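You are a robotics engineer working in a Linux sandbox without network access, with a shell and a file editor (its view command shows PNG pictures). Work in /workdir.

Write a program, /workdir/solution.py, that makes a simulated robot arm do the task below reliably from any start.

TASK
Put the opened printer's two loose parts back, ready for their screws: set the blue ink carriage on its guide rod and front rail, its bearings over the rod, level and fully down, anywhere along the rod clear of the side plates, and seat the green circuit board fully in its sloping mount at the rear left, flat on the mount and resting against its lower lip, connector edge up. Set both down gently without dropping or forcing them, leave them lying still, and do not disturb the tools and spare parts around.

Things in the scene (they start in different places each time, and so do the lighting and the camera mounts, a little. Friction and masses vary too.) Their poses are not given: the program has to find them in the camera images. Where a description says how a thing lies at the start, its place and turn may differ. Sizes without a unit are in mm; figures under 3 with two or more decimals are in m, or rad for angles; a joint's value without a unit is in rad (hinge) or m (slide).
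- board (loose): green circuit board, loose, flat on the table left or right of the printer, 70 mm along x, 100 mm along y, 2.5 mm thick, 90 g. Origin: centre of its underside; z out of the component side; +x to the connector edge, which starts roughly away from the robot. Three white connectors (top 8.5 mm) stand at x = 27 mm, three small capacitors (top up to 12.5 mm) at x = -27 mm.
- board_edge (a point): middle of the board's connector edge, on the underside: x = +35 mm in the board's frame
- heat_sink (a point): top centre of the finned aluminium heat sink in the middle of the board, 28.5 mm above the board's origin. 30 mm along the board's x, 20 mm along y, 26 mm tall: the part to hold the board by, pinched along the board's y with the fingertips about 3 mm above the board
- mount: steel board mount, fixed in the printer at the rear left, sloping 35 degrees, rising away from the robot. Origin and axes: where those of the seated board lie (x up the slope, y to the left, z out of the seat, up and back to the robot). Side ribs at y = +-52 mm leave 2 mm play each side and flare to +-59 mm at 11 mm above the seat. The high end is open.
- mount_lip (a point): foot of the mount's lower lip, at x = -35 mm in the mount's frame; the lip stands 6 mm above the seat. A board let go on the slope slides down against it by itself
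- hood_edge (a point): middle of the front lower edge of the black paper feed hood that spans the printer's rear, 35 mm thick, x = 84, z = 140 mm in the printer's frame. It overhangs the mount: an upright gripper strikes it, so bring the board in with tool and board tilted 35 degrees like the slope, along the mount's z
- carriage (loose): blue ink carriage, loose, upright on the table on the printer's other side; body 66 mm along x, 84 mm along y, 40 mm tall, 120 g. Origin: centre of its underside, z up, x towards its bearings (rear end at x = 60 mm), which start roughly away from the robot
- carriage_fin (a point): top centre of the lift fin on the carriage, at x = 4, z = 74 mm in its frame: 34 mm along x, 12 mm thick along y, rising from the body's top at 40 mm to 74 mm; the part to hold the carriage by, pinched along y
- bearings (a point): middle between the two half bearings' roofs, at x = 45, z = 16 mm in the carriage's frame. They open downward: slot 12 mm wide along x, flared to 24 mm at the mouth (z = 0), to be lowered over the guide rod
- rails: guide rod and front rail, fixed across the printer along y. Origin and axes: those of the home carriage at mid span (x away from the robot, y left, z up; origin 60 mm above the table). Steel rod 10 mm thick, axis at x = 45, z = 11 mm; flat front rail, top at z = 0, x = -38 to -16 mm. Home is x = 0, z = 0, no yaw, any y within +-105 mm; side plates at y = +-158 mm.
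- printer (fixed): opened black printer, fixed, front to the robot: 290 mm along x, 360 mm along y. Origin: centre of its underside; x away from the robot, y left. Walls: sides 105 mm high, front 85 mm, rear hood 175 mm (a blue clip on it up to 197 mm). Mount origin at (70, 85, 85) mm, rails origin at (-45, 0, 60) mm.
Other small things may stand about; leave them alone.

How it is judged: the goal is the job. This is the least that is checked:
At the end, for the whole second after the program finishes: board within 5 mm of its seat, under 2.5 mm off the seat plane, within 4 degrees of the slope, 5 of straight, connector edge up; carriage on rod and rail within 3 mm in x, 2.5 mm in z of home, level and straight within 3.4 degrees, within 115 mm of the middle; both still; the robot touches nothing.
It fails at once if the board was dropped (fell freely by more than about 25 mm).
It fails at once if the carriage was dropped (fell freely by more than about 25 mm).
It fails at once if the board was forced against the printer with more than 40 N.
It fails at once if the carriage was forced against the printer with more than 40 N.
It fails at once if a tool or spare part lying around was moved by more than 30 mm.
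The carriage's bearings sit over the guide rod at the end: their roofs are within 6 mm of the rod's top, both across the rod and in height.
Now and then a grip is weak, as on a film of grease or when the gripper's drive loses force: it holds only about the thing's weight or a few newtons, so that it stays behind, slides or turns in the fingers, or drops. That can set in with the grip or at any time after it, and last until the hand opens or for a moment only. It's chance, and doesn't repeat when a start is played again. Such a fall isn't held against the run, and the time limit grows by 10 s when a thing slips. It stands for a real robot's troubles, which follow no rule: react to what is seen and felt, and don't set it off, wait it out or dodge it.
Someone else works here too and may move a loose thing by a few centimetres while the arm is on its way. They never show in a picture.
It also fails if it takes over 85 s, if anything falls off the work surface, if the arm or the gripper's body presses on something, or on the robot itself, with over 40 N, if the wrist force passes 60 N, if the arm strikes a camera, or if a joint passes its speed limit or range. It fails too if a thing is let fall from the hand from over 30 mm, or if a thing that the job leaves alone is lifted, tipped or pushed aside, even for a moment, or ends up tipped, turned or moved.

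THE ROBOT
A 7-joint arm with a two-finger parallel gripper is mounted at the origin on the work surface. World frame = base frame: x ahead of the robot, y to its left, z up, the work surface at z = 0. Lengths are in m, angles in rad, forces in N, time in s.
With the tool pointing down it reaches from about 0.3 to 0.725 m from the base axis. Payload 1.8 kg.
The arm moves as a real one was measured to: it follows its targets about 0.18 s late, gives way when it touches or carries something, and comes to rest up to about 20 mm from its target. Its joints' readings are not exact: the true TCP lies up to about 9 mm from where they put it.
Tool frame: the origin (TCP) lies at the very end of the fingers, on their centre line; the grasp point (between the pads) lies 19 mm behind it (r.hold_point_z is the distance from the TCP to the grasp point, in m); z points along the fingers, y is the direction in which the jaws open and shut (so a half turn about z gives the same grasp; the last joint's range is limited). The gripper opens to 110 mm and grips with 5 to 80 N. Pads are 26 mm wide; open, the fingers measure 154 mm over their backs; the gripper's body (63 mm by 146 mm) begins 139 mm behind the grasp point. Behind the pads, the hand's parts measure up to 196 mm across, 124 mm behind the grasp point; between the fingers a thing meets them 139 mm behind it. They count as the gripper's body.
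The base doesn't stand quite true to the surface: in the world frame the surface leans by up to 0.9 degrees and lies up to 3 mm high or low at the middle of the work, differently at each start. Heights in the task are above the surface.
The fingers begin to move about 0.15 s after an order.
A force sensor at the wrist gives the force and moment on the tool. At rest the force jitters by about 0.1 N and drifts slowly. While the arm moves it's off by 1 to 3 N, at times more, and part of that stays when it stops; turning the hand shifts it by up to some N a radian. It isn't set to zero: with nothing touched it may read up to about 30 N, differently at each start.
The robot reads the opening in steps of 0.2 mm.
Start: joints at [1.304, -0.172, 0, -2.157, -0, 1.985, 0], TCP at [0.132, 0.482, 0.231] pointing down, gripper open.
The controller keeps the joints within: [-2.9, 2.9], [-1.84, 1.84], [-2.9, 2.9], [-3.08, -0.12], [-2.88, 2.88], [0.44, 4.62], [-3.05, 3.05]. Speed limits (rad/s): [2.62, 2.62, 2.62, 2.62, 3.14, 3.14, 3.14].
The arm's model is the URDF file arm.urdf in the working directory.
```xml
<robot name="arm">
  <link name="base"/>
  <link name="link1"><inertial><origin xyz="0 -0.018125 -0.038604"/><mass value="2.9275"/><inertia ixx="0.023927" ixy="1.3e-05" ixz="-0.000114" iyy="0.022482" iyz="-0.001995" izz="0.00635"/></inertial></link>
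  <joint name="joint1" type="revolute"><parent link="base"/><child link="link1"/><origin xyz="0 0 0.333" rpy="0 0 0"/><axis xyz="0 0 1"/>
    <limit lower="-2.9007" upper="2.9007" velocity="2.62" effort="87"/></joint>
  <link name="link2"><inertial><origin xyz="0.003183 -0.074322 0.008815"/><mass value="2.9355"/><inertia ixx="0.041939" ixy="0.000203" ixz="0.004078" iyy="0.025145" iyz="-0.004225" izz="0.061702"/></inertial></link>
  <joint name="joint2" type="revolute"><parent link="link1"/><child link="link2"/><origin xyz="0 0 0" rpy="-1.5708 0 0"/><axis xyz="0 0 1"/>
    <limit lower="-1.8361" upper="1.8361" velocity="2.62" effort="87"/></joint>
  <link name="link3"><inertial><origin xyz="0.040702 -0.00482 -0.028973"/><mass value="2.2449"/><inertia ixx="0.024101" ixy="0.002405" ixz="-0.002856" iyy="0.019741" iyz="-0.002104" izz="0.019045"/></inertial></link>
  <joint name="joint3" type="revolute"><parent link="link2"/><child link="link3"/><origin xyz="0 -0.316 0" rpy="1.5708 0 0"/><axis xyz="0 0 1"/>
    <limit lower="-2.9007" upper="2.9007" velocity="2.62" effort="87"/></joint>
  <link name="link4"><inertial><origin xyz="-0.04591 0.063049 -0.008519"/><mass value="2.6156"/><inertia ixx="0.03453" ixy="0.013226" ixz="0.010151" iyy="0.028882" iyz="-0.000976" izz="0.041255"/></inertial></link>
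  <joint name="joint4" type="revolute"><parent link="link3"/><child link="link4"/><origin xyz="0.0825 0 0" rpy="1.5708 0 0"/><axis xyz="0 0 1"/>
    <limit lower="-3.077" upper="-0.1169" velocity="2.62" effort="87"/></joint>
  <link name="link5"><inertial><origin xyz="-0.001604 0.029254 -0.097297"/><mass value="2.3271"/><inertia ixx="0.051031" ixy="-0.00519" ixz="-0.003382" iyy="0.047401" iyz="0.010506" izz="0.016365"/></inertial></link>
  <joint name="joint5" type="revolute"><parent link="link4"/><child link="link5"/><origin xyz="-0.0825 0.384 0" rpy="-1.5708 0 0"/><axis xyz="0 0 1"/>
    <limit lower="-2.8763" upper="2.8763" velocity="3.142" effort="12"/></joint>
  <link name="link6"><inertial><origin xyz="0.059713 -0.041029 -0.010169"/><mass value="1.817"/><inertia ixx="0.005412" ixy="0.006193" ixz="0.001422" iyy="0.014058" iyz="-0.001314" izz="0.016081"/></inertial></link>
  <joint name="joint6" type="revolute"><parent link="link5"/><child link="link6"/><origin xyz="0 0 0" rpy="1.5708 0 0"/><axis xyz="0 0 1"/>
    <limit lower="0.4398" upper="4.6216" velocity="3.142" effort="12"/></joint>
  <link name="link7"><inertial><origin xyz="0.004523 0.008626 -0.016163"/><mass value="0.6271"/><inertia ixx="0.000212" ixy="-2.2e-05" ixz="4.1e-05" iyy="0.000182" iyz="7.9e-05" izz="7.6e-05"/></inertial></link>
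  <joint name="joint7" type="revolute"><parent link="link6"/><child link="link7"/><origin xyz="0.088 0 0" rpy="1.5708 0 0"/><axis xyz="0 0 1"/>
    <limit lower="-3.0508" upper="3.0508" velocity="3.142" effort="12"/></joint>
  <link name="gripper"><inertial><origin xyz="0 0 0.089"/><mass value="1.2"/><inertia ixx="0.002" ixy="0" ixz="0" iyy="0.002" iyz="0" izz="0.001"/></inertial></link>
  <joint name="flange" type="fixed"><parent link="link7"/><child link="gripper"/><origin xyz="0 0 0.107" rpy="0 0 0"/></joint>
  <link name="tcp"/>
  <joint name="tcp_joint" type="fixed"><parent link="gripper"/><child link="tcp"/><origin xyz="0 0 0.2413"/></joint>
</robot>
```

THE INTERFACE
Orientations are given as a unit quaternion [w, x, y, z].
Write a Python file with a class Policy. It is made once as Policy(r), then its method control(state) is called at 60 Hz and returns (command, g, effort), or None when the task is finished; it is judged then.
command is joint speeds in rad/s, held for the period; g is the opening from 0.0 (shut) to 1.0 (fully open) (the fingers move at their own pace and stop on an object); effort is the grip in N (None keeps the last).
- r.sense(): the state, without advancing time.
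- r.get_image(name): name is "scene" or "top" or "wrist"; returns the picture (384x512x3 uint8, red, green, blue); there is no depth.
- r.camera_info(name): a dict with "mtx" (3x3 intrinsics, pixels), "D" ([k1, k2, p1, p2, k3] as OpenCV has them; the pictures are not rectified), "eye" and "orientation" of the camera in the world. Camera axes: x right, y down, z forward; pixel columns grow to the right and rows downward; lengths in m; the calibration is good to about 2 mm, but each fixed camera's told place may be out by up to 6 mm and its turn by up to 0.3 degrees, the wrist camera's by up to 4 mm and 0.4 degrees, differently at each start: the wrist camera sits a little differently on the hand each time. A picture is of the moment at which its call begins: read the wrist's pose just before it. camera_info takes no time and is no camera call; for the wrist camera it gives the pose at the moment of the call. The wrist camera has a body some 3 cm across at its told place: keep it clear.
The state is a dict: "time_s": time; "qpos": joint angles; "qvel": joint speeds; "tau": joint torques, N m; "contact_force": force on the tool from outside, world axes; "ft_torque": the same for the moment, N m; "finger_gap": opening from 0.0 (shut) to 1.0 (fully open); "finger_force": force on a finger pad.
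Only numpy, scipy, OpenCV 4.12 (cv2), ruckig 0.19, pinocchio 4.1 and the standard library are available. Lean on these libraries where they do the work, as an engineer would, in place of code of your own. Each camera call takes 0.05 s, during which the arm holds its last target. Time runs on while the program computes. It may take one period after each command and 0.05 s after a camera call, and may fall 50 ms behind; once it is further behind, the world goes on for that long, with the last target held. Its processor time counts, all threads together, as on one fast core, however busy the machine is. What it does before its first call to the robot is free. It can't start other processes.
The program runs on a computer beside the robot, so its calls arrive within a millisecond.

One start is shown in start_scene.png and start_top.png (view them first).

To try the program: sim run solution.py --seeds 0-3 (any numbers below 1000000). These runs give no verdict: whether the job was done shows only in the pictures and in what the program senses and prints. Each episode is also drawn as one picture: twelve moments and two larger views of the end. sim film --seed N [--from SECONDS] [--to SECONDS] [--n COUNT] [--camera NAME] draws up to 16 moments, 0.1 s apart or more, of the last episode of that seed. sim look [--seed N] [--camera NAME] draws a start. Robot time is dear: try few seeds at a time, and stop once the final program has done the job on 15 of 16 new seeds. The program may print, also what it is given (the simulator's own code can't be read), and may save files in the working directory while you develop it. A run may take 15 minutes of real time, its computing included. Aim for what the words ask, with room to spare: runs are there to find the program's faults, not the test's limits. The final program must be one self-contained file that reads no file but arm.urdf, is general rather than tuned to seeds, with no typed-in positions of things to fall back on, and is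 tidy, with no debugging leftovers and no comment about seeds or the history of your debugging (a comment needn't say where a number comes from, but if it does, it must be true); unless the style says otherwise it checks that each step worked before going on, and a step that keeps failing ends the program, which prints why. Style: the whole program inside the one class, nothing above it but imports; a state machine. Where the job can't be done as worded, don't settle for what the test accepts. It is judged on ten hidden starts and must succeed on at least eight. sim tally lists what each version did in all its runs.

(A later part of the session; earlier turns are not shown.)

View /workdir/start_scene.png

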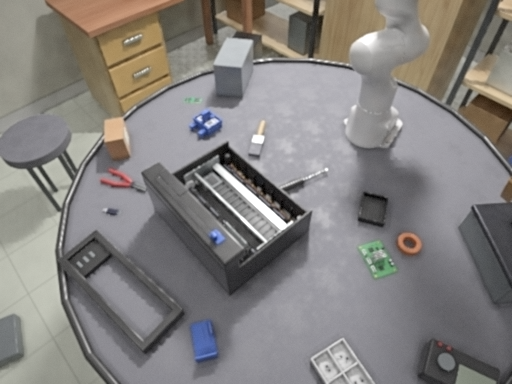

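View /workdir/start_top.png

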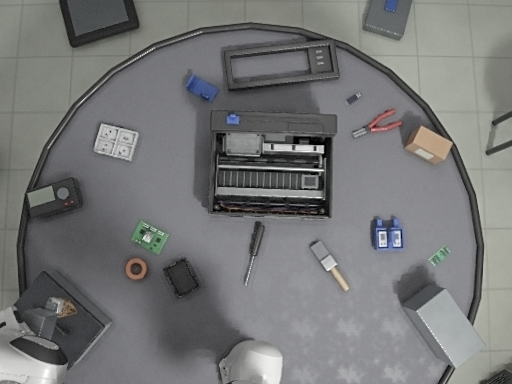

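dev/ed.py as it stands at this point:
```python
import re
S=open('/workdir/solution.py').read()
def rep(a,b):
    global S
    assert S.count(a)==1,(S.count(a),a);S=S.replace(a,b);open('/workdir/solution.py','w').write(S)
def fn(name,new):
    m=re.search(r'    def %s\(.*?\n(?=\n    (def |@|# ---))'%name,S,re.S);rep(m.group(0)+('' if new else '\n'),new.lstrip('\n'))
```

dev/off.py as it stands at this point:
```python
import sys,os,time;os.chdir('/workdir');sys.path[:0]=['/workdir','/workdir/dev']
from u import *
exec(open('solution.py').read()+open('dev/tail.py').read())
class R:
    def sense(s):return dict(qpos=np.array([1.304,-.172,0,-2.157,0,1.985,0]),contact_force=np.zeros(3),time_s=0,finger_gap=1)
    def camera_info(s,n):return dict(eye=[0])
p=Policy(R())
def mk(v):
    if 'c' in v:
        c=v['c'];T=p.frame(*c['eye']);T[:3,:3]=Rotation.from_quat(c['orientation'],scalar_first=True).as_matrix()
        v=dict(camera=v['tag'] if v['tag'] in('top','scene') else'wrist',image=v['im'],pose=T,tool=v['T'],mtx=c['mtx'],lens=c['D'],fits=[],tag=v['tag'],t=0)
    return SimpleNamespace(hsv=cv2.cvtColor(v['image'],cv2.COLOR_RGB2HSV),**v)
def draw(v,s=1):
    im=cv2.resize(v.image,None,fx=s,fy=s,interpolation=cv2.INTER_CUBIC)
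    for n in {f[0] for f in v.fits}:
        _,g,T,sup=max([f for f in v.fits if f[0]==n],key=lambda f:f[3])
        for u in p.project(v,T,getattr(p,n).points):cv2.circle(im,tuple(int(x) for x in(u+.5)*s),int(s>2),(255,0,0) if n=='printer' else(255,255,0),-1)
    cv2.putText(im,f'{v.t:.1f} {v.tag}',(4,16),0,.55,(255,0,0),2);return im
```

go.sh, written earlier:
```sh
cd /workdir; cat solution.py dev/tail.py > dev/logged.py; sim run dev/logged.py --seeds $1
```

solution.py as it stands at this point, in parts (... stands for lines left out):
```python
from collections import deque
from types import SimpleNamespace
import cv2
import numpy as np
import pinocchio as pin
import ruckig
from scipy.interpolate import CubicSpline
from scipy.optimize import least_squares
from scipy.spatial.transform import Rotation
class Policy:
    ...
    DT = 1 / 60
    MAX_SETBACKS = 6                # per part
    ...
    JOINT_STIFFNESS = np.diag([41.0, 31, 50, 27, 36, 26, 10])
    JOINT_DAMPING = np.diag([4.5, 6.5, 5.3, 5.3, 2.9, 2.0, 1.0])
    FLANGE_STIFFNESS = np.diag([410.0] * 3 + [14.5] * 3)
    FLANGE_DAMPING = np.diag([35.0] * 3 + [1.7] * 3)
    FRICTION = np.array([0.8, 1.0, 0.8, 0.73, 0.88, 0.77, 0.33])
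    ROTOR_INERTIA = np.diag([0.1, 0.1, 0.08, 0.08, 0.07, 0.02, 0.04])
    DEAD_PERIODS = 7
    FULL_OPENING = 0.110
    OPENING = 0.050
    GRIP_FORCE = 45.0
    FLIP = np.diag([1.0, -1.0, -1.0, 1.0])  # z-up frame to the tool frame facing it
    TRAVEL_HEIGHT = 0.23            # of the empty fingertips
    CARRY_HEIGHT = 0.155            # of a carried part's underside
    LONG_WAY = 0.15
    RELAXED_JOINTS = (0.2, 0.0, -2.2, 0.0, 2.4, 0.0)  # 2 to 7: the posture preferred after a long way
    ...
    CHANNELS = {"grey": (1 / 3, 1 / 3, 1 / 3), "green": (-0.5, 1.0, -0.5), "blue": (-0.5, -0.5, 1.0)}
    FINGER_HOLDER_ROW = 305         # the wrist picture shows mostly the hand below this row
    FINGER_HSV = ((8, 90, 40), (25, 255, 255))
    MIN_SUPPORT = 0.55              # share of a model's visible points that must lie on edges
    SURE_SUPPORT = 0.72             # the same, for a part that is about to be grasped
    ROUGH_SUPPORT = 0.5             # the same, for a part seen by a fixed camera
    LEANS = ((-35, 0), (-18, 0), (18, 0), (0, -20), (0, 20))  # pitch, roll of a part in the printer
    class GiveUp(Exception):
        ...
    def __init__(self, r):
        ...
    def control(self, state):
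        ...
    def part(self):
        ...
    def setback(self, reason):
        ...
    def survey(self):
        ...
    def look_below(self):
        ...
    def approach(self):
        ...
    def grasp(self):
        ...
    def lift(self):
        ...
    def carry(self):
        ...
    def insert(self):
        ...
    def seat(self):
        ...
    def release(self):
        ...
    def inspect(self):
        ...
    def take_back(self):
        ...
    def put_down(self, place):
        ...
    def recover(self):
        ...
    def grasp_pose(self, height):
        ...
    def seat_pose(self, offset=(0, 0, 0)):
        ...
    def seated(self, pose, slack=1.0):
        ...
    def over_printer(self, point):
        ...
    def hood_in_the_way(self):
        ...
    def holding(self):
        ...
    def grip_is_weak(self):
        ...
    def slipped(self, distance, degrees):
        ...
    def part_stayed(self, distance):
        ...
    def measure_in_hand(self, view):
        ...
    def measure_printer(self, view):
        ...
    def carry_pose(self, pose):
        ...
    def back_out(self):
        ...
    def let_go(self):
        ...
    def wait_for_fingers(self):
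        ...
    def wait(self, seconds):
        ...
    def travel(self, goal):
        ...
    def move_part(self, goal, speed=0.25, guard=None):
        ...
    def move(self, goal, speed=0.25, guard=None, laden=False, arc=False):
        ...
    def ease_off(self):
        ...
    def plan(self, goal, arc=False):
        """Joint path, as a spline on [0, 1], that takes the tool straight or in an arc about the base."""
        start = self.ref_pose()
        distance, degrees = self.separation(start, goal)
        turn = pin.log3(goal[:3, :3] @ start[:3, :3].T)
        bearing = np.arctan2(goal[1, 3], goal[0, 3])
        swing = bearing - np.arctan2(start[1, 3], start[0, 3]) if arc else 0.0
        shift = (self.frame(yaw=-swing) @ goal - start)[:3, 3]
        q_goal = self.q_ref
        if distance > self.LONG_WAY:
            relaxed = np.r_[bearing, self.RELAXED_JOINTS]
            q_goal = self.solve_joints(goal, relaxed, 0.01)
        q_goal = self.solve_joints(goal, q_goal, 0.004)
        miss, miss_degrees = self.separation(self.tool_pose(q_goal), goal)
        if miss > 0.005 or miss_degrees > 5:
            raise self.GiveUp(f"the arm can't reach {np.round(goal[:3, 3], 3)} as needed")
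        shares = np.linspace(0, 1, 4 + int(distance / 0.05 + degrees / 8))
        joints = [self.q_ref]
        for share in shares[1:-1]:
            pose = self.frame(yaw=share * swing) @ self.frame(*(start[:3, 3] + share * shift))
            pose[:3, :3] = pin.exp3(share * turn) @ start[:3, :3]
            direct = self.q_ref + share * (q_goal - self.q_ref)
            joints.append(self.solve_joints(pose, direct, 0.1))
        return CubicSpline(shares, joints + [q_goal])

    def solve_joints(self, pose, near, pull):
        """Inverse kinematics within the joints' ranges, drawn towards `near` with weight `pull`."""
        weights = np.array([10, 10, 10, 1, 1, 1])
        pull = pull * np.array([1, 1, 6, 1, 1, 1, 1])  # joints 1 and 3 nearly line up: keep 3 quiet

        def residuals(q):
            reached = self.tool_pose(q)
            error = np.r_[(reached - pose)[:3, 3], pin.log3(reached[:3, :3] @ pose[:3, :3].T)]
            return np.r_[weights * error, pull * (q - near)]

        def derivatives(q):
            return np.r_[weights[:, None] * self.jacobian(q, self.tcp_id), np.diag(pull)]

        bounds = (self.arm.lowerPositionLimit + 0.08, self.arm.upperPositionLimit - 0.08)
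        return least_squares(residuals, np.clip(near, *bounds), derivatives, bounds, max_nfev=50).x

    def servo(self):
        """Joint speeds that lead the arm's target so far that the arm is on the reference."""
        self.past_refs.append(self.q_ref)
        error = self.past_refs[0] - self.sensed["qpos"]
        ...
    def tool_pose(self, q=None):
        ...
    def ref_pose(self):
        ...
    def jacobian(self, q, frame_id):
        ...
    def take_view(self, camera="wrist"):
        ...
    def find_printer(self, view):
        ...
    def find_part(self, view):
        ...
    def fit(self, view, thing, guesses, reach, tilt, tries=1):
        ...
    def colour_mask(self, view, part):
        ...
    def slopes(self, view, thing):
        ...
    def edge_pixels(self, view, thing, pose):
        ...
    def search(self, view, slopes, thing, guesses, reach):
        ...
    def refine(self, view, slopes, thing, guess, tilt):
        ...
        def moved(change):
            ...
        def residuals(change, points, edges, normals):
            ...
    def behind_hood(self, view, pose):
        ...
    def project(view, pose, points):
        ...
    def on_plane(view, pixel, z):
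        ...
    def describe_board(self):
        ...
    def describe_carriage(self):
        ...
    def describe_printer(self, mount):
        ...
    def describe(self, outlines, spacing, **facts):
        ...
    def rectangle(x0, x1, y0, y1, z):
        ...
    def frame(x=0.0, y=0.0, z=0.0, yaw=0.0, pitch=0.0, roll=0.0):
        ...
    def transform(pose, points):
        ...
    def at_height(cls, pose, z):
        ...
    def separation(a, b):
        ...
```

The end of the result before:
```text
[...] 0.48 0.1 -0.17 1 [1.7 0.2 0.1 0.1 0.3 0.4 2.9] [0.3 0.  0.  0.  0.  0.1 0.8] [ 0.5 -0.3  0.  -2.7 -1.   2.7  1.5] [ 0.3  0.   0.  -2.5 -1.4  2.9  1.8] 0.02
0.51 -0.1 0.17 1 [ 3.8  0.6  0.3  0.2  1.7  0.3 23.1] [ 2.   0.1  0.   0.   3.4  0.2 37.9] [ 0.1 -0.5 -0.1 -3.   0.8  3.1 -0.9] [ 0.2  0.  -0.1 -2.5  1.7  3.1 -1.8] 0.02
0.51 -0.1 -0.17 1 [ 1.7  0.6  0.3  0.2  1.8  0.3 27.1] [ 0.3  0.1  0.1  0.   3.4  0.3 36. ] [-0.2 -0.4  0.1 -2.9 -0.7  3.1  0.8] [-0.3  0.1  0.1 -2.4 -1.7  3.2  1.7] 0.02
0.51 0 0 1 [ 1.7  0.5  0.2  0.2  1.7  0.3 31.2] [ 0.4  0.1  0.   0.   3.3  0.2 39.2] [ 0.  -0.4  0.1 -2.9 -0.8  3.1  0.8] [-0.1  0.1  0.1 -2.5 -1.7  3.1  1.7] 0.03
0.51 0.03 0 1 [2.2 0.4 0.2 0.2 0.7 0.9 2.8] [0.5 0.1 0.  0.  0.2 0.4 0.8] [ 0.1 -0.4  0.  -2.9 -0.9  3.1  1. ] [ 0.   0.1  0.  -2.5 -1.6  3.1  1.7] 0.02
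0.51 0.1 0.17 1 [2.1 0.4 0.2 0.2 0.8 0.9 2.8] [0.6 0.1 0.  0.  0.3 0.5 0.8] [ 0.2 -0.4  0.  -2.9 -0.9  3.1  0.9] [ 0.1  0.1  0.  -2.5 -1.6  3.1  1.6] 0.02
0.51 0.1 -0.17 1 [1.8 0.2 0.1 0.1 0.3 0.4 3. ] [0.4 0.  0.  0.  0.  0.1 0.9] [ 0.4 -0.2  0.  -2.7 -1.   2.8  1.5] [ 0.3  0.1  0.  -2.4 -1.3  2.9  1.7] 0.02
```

```bash
cd /workdir/dev; sed -i 's/,20,.05)/,20,.005)/' replay.py; python3 - <<'E'
from ed import *
rep('''        q_goal = self.q_ref
        if distance > self.LONG_WAY:
            relaxed = np.r_[bearing, self.RELAXED_JOINTS]
            q_goal = self.solve_joints(goal, relaxed, 0.01)
        q_goal = self.solve_joints(goal, q_goal, 0.004)
''','''        if distance > self.LONG_WAY:
            near = self.solve_joints(goal, np.r_[bearing, self.RELAXED_JOINTS], 0.01)
        else:  # at the mount joints 5 and 7 are nearly parallel: prefer the less twisted solution
            twist = np.clip(self.q_ref[4], -5 * distance, 5 * distance)
            near = self.q_ref + twist * np.array([0, 0, 0, 0, -1, 0, 1])
        q_goal = self.solve_joints(goal, near, 0.004)
''')
E
cat > t4.py <<'E'
from off import *
rng=np.random.default_rng(0);out=[]
for i in range(150):
    x,y,yaw=rng.uniform((.47,-.13,-.17),(.67,.13,.17));side=rng.choice((1,-1))
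    p.printer.pose=p.frame(x,y,0,yaw,*rng.normal(0,.01,2));p.q_ref=R().sense()['qpos'];sp=[];er=[];p.to_do=[p.board]
    def part(s):
        r,b=rng.uniform((.45,.5),(.72,.95));return p.frame(r*np.cos(b),s*r*np.sin(b),0,rng.uniform(-.6,.6))
    B,C=part(side),part(-side);Z=lambda z:p.frame(z=z);H=p.printer.pose@p.carriage.seat
    W=[B@Z(.23),B@Z(.1),B@Z(.005),p.carry_pose(B)]+[p.seat_pose(w)@Z(.005) for w in p.board.way_in+[(.004,0,0),(0,0,0),(0,0,.045),(-.03,0,.085)]]+[p.at_height(p.seat_pose((-.03,0,.09)),.23),C@Z(.23),C@Z(.14),C@Z(.046),p.carry_pose(C)@Z(.046),H@Z(.126),H@Z(.046),p.printer.pose@p.frame(-.07,0,.25,0,-.3)]
    try:
      for k,T in enumerate(W):
        A=p.ref_pose();G=T@p.FLIP;c=p.plan(G,k in(0,12));p.q_ref=c(1.);sp.append(abs(c(c.x,1)).max());e=[]
        for s in np.linspace(0,1,20):
            M=pin.SE3.Interpolate(pin.SE3(A),pin.SE3(G),s).homogeneous;M[:3,3]=(A+s*(G-A))[:3,3];e.append(p.separation(p.tool_pose(c(s)),M))
        er.append([*np.max(e,0),e[-1][1]])
    except p.GiveUp as g:print(x,y,yaw,k,g);continue
    out.append(np.c_[sp,np.array(er)*[1e3,1,1]])
    if max(sp)>6:print('wild',x,y,yaw,np.argmax(sp))
print(np.max(out,0).T.round(1))
E
OMP_NUM_THREADS=1 python3 t4.py
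```

```text
key 0
wild 0.48762450758186027 -0.1164484552886592 -0.09428093841387404 12
[[  2.3   0.4   0.3   0.6   4.8   0.7   1.6   0.6   0.3   1.1   0.6   1.   32.1   0.3   0.3   0.7   2.8   0.2   0.6]
 [342.    0.    0.    0.    1.6   0.2   1.6   0.    0.    1.4   0.1   0.4 234.    0.    0.    0.    0.2   0.    0. ]
 [  0.2   0.1   0.    0.1   3.    0.3   1.1   0.1   0.1   1.2   0.4   0.8  33.3   0.    0.    0.1   0.5   0.    0. ]
 [  0.    0.    0.    0.    0.    0.2   0.2   0.1   0.1   0.5   0.    0.    0.    0.    0.    0.    0.    0.    0. ]]
```

```bash
cd /workdir/dev; python3 - <<'E'
from ed import *
rep('''        bounds = (self.arm.lowerPositionLimit + 0.08, self.arm.upperPositionLimit - 0.08)
''','''        bounds = np.array([self.arm.lowerPositionLimit + 0.08, self.arm.upperPositionLimit - 0.08])
        bounds[:, 4] = (-1.9, 1.9)  # twisted further, the wrist can't straighten smoothly
''')
rep('''        return CubicSpline(shares, joints + [q_goal])
''','''        joints.append(q_goal)
        if np.abs(np.diff(joints, axis=0)).max() > 0.8:
            raise self.GiveUp(f"no smooth way to {np.round(goal[:3, 3], 3)}")
        return CubicSpline(shares, joints)
''')
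E
sed -i 's/range(150)/range(400)/' t4.py; OMP_NUM_THREADS=1 python3 t4.py && for s in 5 7 22 32; do sh go.sh $s; done | grep -vE "stayed True|find wrist \[|   seat True"
```

```text
key 0
[[  2.3   0.4   0.3   0.6   5.6   0.7   1.7   0.8   0.1   1.2   1.    1.1   4.4   0.3   0.3   0.9   2.8   0.2   0.6]
 [342.    0.    0.    0.    1.6   0.1   2.1   2.3   0.4   1.7   0.3   0.5 123.    0.    0.    0.    0.3   0.    0. ]
 [  0.2   0.1   0.    0.1   3.9   0.4   1.3   1.    1.3   1.2   0.8   0.8   1.3   0.    0.    0.1   0.6   0.    0. ]
 [  0.    0.    0.    0.    1.    0.2   0.6   1.    1.3   0.3   0.    0.    0.    0.    0.    0.    0.    0.    0. ]]
seed 5: ran (38.55 s, 1.07 s of it while the program computed)
  peaks (forces smoothed over 0.04 s; joint_speed as a share of its limit): {'wrist_N': 6.33, 'joint_speed': 0.41}
  printed:
    key 319785
      0.0 find top [420.8, 335.7, -0.1, -0.0, 0.0, -17.7] [0.21, 0.91] cpu 0.22
      6.9 hand True [-1.3, -0.2, -6.6, 0.0, 0.1, -0.2] [0.9] gap 17.7 F 45.0
      7.7 hand True [-1.1, -0.3, -6.6, 0.0, 0.1, -0.2] [0.89] gap 17.7 F 45.0
      10.9 hand True [-0.8, -0.1, -5.8, 0.0, 0.1, -0.1] [0.99] gap 17.7 F 45.0
      12.2 hand True [-0.9, -0.1, -5.9, 0.0, 0.1, -0.2] [0.99] gap 17.7 F 45.0
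      13.2 hand True [-1.0, -0.1, -5.9, 0.1, 0.1, -0.1] [1.0] gap 17.7 F 45.0
      14.7 contact seat [4.2, -0.0, 1.0, -0.0, -0.0, 0.0]
      15.6 contact seat [-0.9, 0.8, 1.2, 0.1, -0.1, -0.1]
      15.8 contact seat [-0.7, 0.6, 1.3, 0.1, -0.2, -0.1]
      16.1 hand True [-1.0, -0.1, -6.2, 0.1, 0.1, -0.2] [0.98] gap 17.7 F 45.0
      16.1 SEATED seat True [-0.1, 0.9, 1.0, 0.0, -0.2, -0.1]
      18.4 SEATED inspect True [0.1, 1.0, 1.0, -0.1, 0.0, -0.1]
    18.4 s: board seated
      18.5 find top [366.9, -397.5, 0.3, -0.0, -0.0, -29.5] [0.83, 0.29] cpu 0.20
      27.0 hand True [-4.3, -0.2, -46.4, -0.0, -0.1, -0.1] [0.82] gap 9.9 F 45.0
      27.8 hand True [-4.3, -0.2, -46.3, -0.0, -0.1, -0.0] [0.82] gap 9.9 F 45.0
      30.8 hand True [-4.0, -0.1, -45.2, -0.0, -0.1, -0.2] [0.83] gap 9.9 F 45.0
      31.9 hand True [-3.9, -0.2, -45.6, -0.0, -0.1, -0.2] [0.83] gap 9.9 F 45.0
      34.5 contact seat [-0.4, -0.6, -1.4, -0.0, 0.0, 0.0]
      34.7 contact seat [-0.5, -0.6, -1.4, -0.0, 0.0, 0.0]
      35.0 hand True [-3.9, -0.2, -45.6, -0.0, -0.1, -0.3] [0.87] gap 9.9 F 45.0
      35.0 SEATED seat True [-0.2, -1.2, -1.1, 0.0, 0.1, -0.1]
      37.1 SEATED inspect True [0.2, -1.3, -1.1, -0.0, -0.1, 0.2]
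    37.1 s: carriage seated
seed 5 drawn, picture: /workdir/pics/film_14_5.png
1 run
seed 7: ran (39.63 s, 1.13 s of it while the program computed)
  peaks (forces smoothed over 0.04 s; joint_speed as a share of its limit): {'wrist_N': 6.1, 'joint_speed': 0.39}
  printed:
    key 295714
      0.0 find top [586.6, 307.6, 0.1, 0.0, -0.0, -0.1] [0.29, 0.91] cpu 0.20
      7.0 hand True [-0.6, 1.5, -6.5, 0.0, 0.0, 0.2] [1.0] gap 17.7 F 45.0
      7.8 hand True [-0.5, 1.5, -6.5, 0.1, 0.0, 0.3] [1.0] gap 17.7 F 45.0
      11.3 hand True [-0.2, 1.6, -5.5, 0.1, 0.1, 0.4] [0.85] gap 17.7 F 45.0
      12.6 hand True [-0.7, 1.6, -6.2, 0.1, 0.1, 0.2] [0.99] gap 17.7 F 45.0
      13.4 hand True [-0.9, 1.6, -6.4, 0.0, 0.1, 0.2] [0.98] gap 17.7 F 45.0
      14.9 contact seat [4.3, -0.1, 1.1, 0.0, -0.0, 0.0]
      15.8 contact seat [-1.0, 0.8, 1.3, 0.1, -0.1, -0.0]
      16.1 contact seat [-0.9, 0.6, 1.3, 0.1, -0.2, -0.1]
      16.3 hand True [-0.7, 1.6, -6.3, 0.1, 0.0, 0.3] [0.91] gap 17.7 F 45.0
      16.3 SEATED seat True [-0.0, 1.1, 1.9, 0.0, -0.2, 0.1]
      18.6 SEATED inspect True [-0.5, 0.5, -0.8, -0.0, -0.0, 0.1]
    18.6 s: board seated
      18.6 find top [312.9, -325.9, 0.3, -0.0, -0.0, 5.0] [0.74, 0.28, 0.31] cpu 0.34
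      28.1 hand True [-3.1, 1.7, -46.6, 0.0, -0.0, 0.0] [0.97] gap 9.9 F 45.0
      28.9 hand True [-3.2, 1.7, -46.5, 0.0, -0.0, 0.2] [0.9] gap 9.9 F 45.0
      31.8 hand True [-2.8, 1.6, -46.2, 0.0, 0.0, 0.1] [0.93] gap 9.9 F 45.0
      32.9 hand True [-2.8, 1.7, -46.3, 0.0, 0.0, -0.1] [0.92] gap 9.9 F 45.0
      35.6 contact seat [0.4, -0.1, -1.4, 0.0, -0.1, -0.0]
      35.8 contact seat [0.4, -0.1, -1.4, 0.0, -0.1, -0.0]
      36.1 hand True [-2.9, 1.6, -47.0, 0.0, 0.0, 0.0] [0.96] gap 9.9 F 45.0
      36.1 SEATED seat True [0.5, -0.9, -1.8, 0.1, 0.0, 0.0]
      38.2 SEATED inspect True [0.4, -0.8, -0.7, -0.0, -0.0, -0.0]
    38.2 s: carriage seated
seed 7 drawn, picture: /workdir/pics/film_15_7.png
1 run
seed 22: ran (39.97 s, 1.07 s of it while the program computed)
  peaks (forces smoothed over 0.04 s; joint_speed as a share of its limit): {'wrist_N': 6.42, 'joint_speed': 0.5}
  printed:
    key 322962
      0.0 find top [495.1, -284.1, -0.1, -0.0, 0.0, 21.6] [0.28, 0.96] cpu 0.21
      7.6 hand True [-0.4, -0.1, -7.3, -0.0, 0.2, 0.0] [0.98] gap 17.7 F 45.0
      8.3 hand True [-0.2, -0.1, -7.2, -0.1, 0.2, 0.1] [0.98] gap 17.7 F 45.0
      13.3 hand True [0.2, -0.2, -6.6, -0.1, 0.2, 0.2] [0.94] gap 17.7 F 45.0
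      14.7 hand True [-0.6, -0.3, -7.2, -0.1, 0.3, 0.4] [0.84] gap 17.7 F 45.0
      15.6 hand True [-0.6, -0.3, -7.6, -0.1, 0.3, 0.2] [0.98] gap 17.7 F 45.0
      17.3 contact seat [4.5, -0.1, 0.3, 0.0, -0.1, 0.0]
      18.2 contact seat [-1.0, 0.6, 0.4, 0.1, -0.1, 0.0]
      18.4 contact seat [-0.9, 0.3, 0.4, 0.1, -0.1, 0.0]
      18.7 hand True [-1.1, -0.3, -10.0, -0.1, 0.3, 0.1] [0.86] gap 17.7 F 45.0
      18.7 SEATED seat True [-0.9, 0.6, -2.0, 0.0, -0.1, 0.0]
      21.1 SEATED inspect True [-0.4, 0.2, -1.6, 0.1, -0.0, 0.4]
    21.1 s: board seated
      21.2 find top [433.6, 334.4, 0.4, 0.0, -0.0, 7.8] [0.85, 0.31, 0.4] cpu 0.33
      28.8 hand True [-5.1, -0.3, -47.3, 0.0, 0.1, 0.3] [0.89] gap 9.9 F 45.0
      29.6 hand True [-5.0, -0.3, -47.1, 0.0, 0.0, 0.4] [0.88] gap 9.9 F 45.0
      32.1 hand True [-5.0, -0.0, -46.5, -0.0, 0.0, 0.2] [0.91] gap 9.9 F 45.0
      33.2 hand True [-4.4, 0.1, -46.1, 0.0, 0.0, 0.0] [0.89] gap 9.9 F 45.0
      35.9 contact seat [1.0, 0.3, -1.1, 0.0, -0.2, 0.0]
      36.1 contact seat [1.0, 0.4, -1.1, 0.0, -0.2, 0.0]
      36.4 hand True [-5.1, -0.0, -46.9, 0.0, 0.0, 0.1] [0.96] gap 9.9 F 45.0
      36.4 SEATED seat True [0.7, -0.4, -1.5, 0.1, -0.1, 0.1]
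      38.5 SEATED inspect True [0.4, -0.4, -0.7, 0.0, -0.0, 0.0]
    38.5 s: carriage seated
seed 22 drawn, picture: /workdir/pics/film_16_22.png
1 run
seed 32: ran (38.63 s, 1.0 s of it while the program computed)
  peaks (forces smoothed over 0.04 s; joint_speed as a share of its limit): {'wrist_N': 6.11, 'joint_speed': 0.41}
  printed:
    key 324766
      0.0 find top [492.5, 426.1, -0.0, -0.0, 0.0, -20.1] [0.19, 0.9] cpu 0.22
      6.9 hand True [-0.7, 1.4, -5.6, 0.0, 0.0, 0.0] [0.95] gap 17.7 F 45.0
      7.7 hand True [-0.4, 1.3, -5.3, 0.0, 0.0, 0.1] [0.97] gap 17.7 F 45.0
      10.8 hand True [-0.2, 1.6, -4.8, 0.1, 0.0, -0.2] [0.97] gap 17.7 F 45.0
      12.0 hand True [-0.4, 1.5, -5.2, 0.1, 0.0, -0.0] [1.0] gap 17.7 F 45.0
      12.9 hand True [-0.4, 1.5, -5.1, 0.1, 0.0, -0.1] [0.73] gap 17.7 F 45.0
      14.4 contact seat [4.2, 0.0, 0.7, -0.0, -0.0, 0.0]
      15.4 contact seat [-1.2, 0.4, 0.9, 0.1, -0.2, 0.1]
      15.6 contact seat [-1.1, 0.3, 1.0, 0.1, -0.2, 0.1]
      15.9 hand True [-0.5, 1.5, -5.6, 0.1, 0.0, -0.2] [0.74] gap 17.7 F 45.0
      15.9 SEATED seat True [-0.3, 0.5, 0.2, -0.0, -0.2, -0.1]
      18.2 SEATED inspect True [-0.4, 0.7, 0.4, 0.1, 0.1, 0.2]
    18.2 s: board seated
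      18.2 find top [484.5, -416.6, 0.3, -0.0, -0.0, -8.5] [0.77, 0.36] cpu 0.21
      26.9 hand True [-4.0, 1.5, -45.7, -0.0, -0.0, -0.2] [0.85] gap 9.9 F 45.0
      27.7 hand True [-4.0, 1.5, -45.7, -0.0, -0.0, 0.0] [0.86] gap 9.9 F 45.0
      30.8 hand True [-3.7, 1.5, -45.2, -0.0, -0.0, -0.1] [0.84] gap 9.9 F 45.0
      31.9 hand True [-3.5, 1.5, -45.1, -0.0, 0.0, -0.2] [0.87] gap 9.9 F 45.0
      34.5 contact seat [-0.3, 0.2, -1.3, 0.0, 0.0, 0.0]
      34.8 contact seat [-0.3, 0.2, -1.3, 0.0, 0.0, 0.0]
      35.0 hand True [-3.7, 1.4, -45.4, -0.0, 0.0, -0.2] [0.9] gap 9.9 F 45.0
      35.0 SEATED seat True [-0.2, -0.4, -1.3, 0.1, 0.2, -0.1]
      37.2 SEATED inspect True [0.3, -0.5, -1.3, -0.0, -0.0, -0.1]
    37.2 s: carriage seated
seed 32 drawn, picture: /workdir/pics/film_17_32.png
1 run
```

```bash
cd /workdir; cat > dev/inj.py <<'E'

Logged=Policy
PLAN={'319785':dict(board='drop_in',carriage='flag'),'295714':dict(board='flag',carriage='drop_in'),'324766':dict(board='drop_up',carriage='drop_up')}
class Policy(Logged):
    until=0
    def __init__(s,r):super().__init__(r);s.faults=dict(PLAN[s.key]);s.key+='i'
    def slipped(s,*a):
        if s.state.__name__=='insert' and s.faults.get(s.part.name)=='flag':del s.faults[s.part.name];return True
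        return super().slipped(*a)
    def control(s,st):
        o=super().control(st)
        if o is None:return
        f=s.faults.get(s.part.name);n=s.state.__name__
        if (f=='drop_in' and n=='insert') or (f=='drop_up' and n=='carry' and (s.tool_pose()@s.in_hand)[2,3]>.07):del s.faults[s.part.name];s.until=st['time_s']+.15;s.P('INJECT')
        return (o[0],(s.part.handle_width+.003)/.11,o[2]) if st['time_s']<s.until else o
E
cat solution.py dev/tail.py dev/inj.py > dev/faulty.py; for s in 5 7 32; do sim run dev/faulty.py --seeds $s; done | grep -vE "stayed True|   seat True|contact seat"
```

```text
seed 5: ran (62.83 s, 6.69 s of it while the program computed)
  peaks (forces smoothed over 0.04 s; joint_speed as a share of its limit): {'wrist_N': 19.26, 'joint_speed': 0.44}
  printed:
    key 319785
      0.0 find top [420.8, 335.7, -0.1, -0.0, 0.0, -17.7] [0.21, 0.91] cpu 0.22
      3.1 find wrist [432.0, 333.7, 7.7, 0.1, 0.0, -17.7] [0.97] cpu 0.28
      6.8 hand True [-1.4, -0.2, -6.9, 0.0, 0.1, -0.2] [0.88] gap 17.7 F 45.0
      7.6 hand True [-1.2, -0.3, -6.9, 0.0, 0.1, -0.1] [0.89] gap 17.7 F 45.0
      10.6 INJECT
      10.8 hand True [-14.9, -0.2, -26.2, 0.0, 0.1, -0.2] [0.96, 0.9, 0.96, 0.63] gap 22.3 F 0.0
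    10.8 s, board: part slipped on the way; retrying
      11.0 contact put_down [188.9, -217.5, 144.8, -0.2, -35.0, 15.1]
      12.7 find wrist [551.6, 66.6, 66.4, 0.6, -38.9, -6.1] [0.81, 0.84, 0.82, 0.58, 0.58, 0.67, 0.61] cpu 1.03
      15.1 find wrist [545.4, 69.2, 67.0, 2.6, -30.5, -6.5] [0.84, 0.81, 0.81, 0.63, 0.49, 0.81, 0.41] cpu 1.13
      20.6 hand True [-0.4, -0.1, -6.1, 0.0, -0.1, -0.3] [0.99] gap 17.7 F 45.0
      22.4 hand True [1.3, -0.3, -3.2, 0.0, -0.1, 0.3] [0.86] gap 17.7 F 45.0
    22.4 s, board: grip gave way as the part was lifted; retrying
      23.3 contact put_down [0.9, 0.7, 10.7, -0.8, -0.3, -0.0]
      23.6 contact put_down [1.8, -1.2, 9.6, -0.8, -0.3, 0.4]
      26.1 find wrist [548.4, 65.8, 67.9, 1.6, -30.4, -4.6] [0.5, 0.64, 0.89, 0.89, 0.9, 0.9, 0.64] cpu 1.13
      28.4 find wrist [546.7, 65.4, 67.4, 0.9, -31.0, -4.5] [0.9, 0.86, 0.86, 0.86, 0.65, 0.64, 0.86] cpu 1.15
      34.1 hand True [-0.2, 0.0, -6.3, 0.1, -0.0, -0.4] [0.96] gap 17.7 F 45.0
      35.7 hand True [4.2, -0.0, -6.8, 0.8, -12.6, 0.1] [0.73, 0.96, 0.97, 0.96] gap 17.7 F 45.0
    35.7 s, board: grip gave way as the part was lifted; retrying
      36.2 contact put_down [0.7, -1.4, 21.4, 0.0, 1.0, 0.1]
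      36.5 contact put_down [1.2, -0.9, 20.9, 0.2, 1.1, -0.1]
      38.4 find wrist [549.8, 63.5, 66.6, 1.5, -37.1, -5.6] [0.88, 0.9, 0.9, 0.64, 0.9, 0.9, 0.64] cpu 1.09
      40.6 find wrist [545.9, 64.8, 68.2, 2.5, -30.1, -5.6] [0.84, 0.82, 0.82, 0.62, 0.82, 0.55, 0.82] cpu 0.88
      45.9 hand True [-0.0, -0.3, -5.8, 0.0, 0.0, -0.5] [1.0] gap 17.7 F 45.0
      47.5 hand True [0.7, -0.4, -5.2, 0.0, -0.0, -0.2] [0.91] gap 17.7 F 45.0
      49.6 hand True [0.7, -0.3, -5.3, 0.0, -0.0, -0.2] [0.95] gap 17.7 F 45.0
      52.2 hand True [0.5, -0.4, -5.6, 0.0, -0.1, -0.1] [0.93] gap 17.7 F 45.0
      54.6 hand True [0.1, -0.4, -5.8, -0.0, -0.1, -0.1] [0.9] gap 17.7 F 45.0
      57.3 hand True [-0.1, -0.4, -7.0, -0.0, -0.1, -0.2] [0.98] gap 17.7 F 45.0
      57.3 SEATED seat True [-0.5, -0.6, 1.8, -0.1, -0.3, -0.1]
      60.2 SEATED inspect True [0.2, -0.4, 1.2, 0.0, 0.1, -0.1]
    60.2 s: board seated
      60.3 find top [367.0, -397.5, 0.3, -0.0, -0.0, -29.7] [0.8, 0.31] cpu 0.20
    Gave up on the carriage: no smooth way to [ 0.341 -0.383  0.23 ]
seed 5 drawn, picture: /workdir/pics/film_18_5.png
1 run
seed 7: ran (69.58 s, 3.28 s of it while the program computed)
  peaks (forces smoothed over 0.04 s; joint_speed as a share of its limit): {'wrist_N': 6.88, 'joint_speed': 0.39}
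  printed:
    key 295714
      0.0 find top [586.6, 307.6, 0.1, 0.0, -0.0, -0.1] [0.29, 0.91] cpu 0.20
      3.3 find wrist [594.9, 308.3, 12.8, 0.0, -0.0, 0.2] [0.97] cpu 0.25
      7.0 hand True [-0.7, 1.5, -6.7, 0.0, 0.0, 0.2] [1.0] gap 17.7 F 45.0
      7.7 hand True [-0.5, 1.5, -6.6, 0.1, 0.0, 0.3] [1.0] gap 17.7 F 45.0
      11.3 hand True [-0.2, 1.6, -5.7, 0.1, 0.0, 0.4] [0.88] gap 17.7 F 45.0
    11.3 s, board: part slipped on the way; retrying
      16.2 contact put_down [0.5, -1.7, 6.5, -0.1, -0.1, -0.4]
      16.4 contact put_down [1.0, -1.4, 6.6, -0.0, -0.2, -0.4]
      17.9 find wrist [594.8, 309.3, 12.2, 0.0, -0.0, 0.2] [0.98] cpu 0.28
      19.0 find wrist [595.4, 309.2, 12.8, 0.0, -0.0, 0.1] [1.0] cpu 0.23
      22.7 hand True [-0.7, 1.5, -6.1, 0.1, 0.1, 0.2] [1.0] gap 17.7 F 45.0
      23.5 hand True [-0.6, 1.5, -6.2, 0.1, 0.1, 0.2] [1.0] gap 17.7 F 45.0
      27.0 hand True [-0.4, 1.6, -5.5, 0.1, 0.1, 0.3] [0.82] gap 17.7 F 45.0
      28.3 hand True [-0.7, 1.6, -6.0, 0.1, 0.1, 0.3] [0.99] gap 17.7 F 45.0
      29.1 hand True [-1.0, 1.5, -6.1, 0.1, 0.1, 0.5] [0.98] gap 17.7 F 45.0
      32.0 hand True [-0.9, 1.6, -6.1, 0.1, 0.1, 0.4] [0.91] gap 17.7 F 45.0
      32.0 SEATED seat True [-0.1, 1.3, 1.6, 0.1, -0.2, 0.1]
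      34.3 SEATED inspect True [-0.3, 1.1, 0.3, 0.0, -0.0, -0.2]
    34.3 s: board seated
      34.4 find top [313.0, -325.9, 0.3, -0.0, -0.0, 4.8] [0.76, 0.28, 0.26] cpu 0.30
      39.9 find wrist [313.9, -331.0, 2.1, 0.0, 0.0, 4.2] [1.0] cpu 0.28
      43.8 hand True [-3.0, 1.7, -46.6, 0.0, -0.0, 0.0] [0.96] gap 9.9 F 45.0
      44.5 hand True [-3.2, 1.7, -46.7, 0.0, -0.0, 0.1] [0.9] gap 9.9 F 45.0
      47.2 INJECT
      47.5 hand True [-2.5, 1.3, -73.3, 0.0, -0.0, -0.2] [0.96, 0.96, 0.96, 0.98] gap 14.3 F 0.0
    47.5 s, carriage: part slipped on the way; retrying
      47.7 contact put_down [256.5, 312.3, 196.8, 0.4, -0.3, -8.5]
      49.1 find wrist [574.4, -8.1, 72.8, 0.0, -35.0, -4.0] [0.64, 0.68, 0.73, 0.88, 0.88, 0.65, 0.72] cpu 0.97
      52.3 find wrist [571.1, -1.6, 71.2, 0.5, -33.6, -4.1] [0.96, 0.97, 0.96, 0.97, 0.96, 0.96, 0.89] cpu 1.02
      57.1 hand True [-5.6, 1.6, -47.1, 0.0, -0.0, -0.0] [0.84] gap 9.9 F 45.0
      58.1 hand True [-5.6, 1.6, -47.2, 0.0, -0.1, -0.0] [0.81] gap 9.9 F 45.0
      61.7 hand True [-5.3, 1.7, -46.7, 0.0, -0.0, 0.1] [0.94] gap 9.9 F 45.0
      62.9 hand True [-5.3, 1.7, -47.0, 0.0, -0.0, -0.0] [0.9] gap 9.9 F 45.0
      66.0 hand True [-5.4, 1.7, -47.6, 0.0, -0.0, -0.1] [0.96] gap 9.9 F 45.0
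      66.0 SEATED seat True [1.0, -0.7, -1.4, 0.1, -0.0, -0.1]
      68.1 SEATED inspect True [0.4, -0.8, -0.7, 0.0, -0.0, 0.0]
    68.1 s: carriage seated
seed 7 drawn, picture: /workdir/pics/film_19_7.png
1 run
seed 32: ran (55.18 s, 1.7 s of it while the program computed)
  peaks (forces smoothed over 0.04 s; joint_speed as a share of its limit): {'wrist_N': 6.2, 'joint_speed': 0.41}
  printed:
    key 324766
      0.0 find top [492.5, 426.1, -0.0, -0.0, 0.0, -20.1] [0.19, 0.9] cpu 0.21
      3.1 find wrist [504.8, 415.9, 10.0, 0.0, 0.0, -20.7] [0.99] cpu 0.30
      6.9 hand True [-0.5, 1.4, -5.4, 0.0, 0.0, 0.1] [0.96] gap 17.7 F 45.0
      7.7 hand True [-0.3, 1.3, -5.1, 0.0, 0.0, 0.2] [0.94] gap 17.7 F 45.0
      8.2 INJECT
    8.7 s, board: grip gave way on the way up; retrying
      8.7 contact put_down [-0.2, -1.2, 149.6, -0.0, 0.1, -0.1]
      10.1 find wrist [503.9, 418.7, 9.2, 0.0, 0.0, -20.5] [0.97] cpu 0.21
      11.4 find wrist [502.2, 419.6, 9.4, 0.0, -0.0, -20.5] [0.97] cpu 0.25
      15.1 hand True [-1.7, 1.3, -6.4, 0.0, 0.1, 0.2] [0.95] gap 17.6 F 45.0
      15.8 hand True [-1.5, 1.4, -6.4, 0.1, 0.1, 0.1] [0.94] gap 17.6 F 45.0
      18.9 hand True [-1.3, 1.6, -5.8, 0.1, 0.1, -0.3] [0.98] gap 17.6 F 45.0
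      20.1 hand True [-1.8, 1.6, -6.7, 0.1, 0.1, -0.6] [1.0] gap 17.6 F 45.0
      21.0 hand True [-1.7, 1.7, -6.5, 0.1, 0.1, -0.8] [0.84] gap 17.6 F 45.0
      24.1 hand True [-1.9, 1.5, -6.9, 0.0, 0.1, -0.4] [0.93] gap 17.6 F 45.0
      24.1 SEATED seat True [-0.7, 0.1, 0.1, 0.0, -0.3, 0.0]
      26.4 SEATED inspect True [-0.4, -0.1, -0.7, 0.0, 0.0, 0.0]
    26.4 s: board seated
      26.5 find top [484.5, -416.5, 0.3, -0.0, -0.0, -8.5] [0.77, 0.36] cpu 0.23
      31.3 find wrist [489.9, -433.7, 8.0, -0.0, -0.0, -10.3] [0.94] cpu 0.27
      35.1 hand True [-4.0, 1.6, -45.8, -0.0, -0.0, -0.2] [0.83] gap 9.9 F 45.0
      35.9 hand True [-4.0, 1.5, -45.7, -0.0, -0.0, 0.0] [0.84] gap 9.9 F 45.0
      36.4 INJECT
    36.9 s, carriage: grip gave way on the way up; retrying
      36.9 contact put_down [3.9, -1.6, 190.9, 0.0, 0.0, 0.2]
      38.3 find wrist [501.4, -442.4, 10.7, -0.0, -0.0, -11.0] [1.0] cpu 0.25
      39.6 find wrist [501.6, -441.4, 8.1, -0.0, -0.0, -10.8] [1.0] cpu 0.28
      43.4 hand True [-3.8, 1.5, -45.3, -0.0, -0.0, -0.1] [0.85] gap 9.9 F 45.0
      44.2 hand True [-3.9, 1.5, -45.5, -0.0, -0.0, 0.1] [0.83] gap 9.9 F 45.0
      47.3 hand True [-3.5, 1.5, -44.8, -0.0, -0.0, -0.1] [0.86] gap 9.9 F 45.0
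      48.4 hand True [-3.4, 1.5, -44.6, -0.0, -0.0, -0.2] [0.87] gap 9.9 F 45.0
      51.6 hand True [-3.6, 1.4, -45.2, -0.0, -0.0, -0.2] [0.89] gap 9.9 F 45.0
      51.6 SEATED seat True [-0.2, -0.6, -1.4, 0.1, 0.1, -0.0]
      53.7 SEATED inspect True [0.2, -0.8, -1.5, -0.1, 0.0, 0.0]
    53.7 s: carriage seated
seed 32 drawn, picture: /workdir/pics/film_20_32.png
1 run
```

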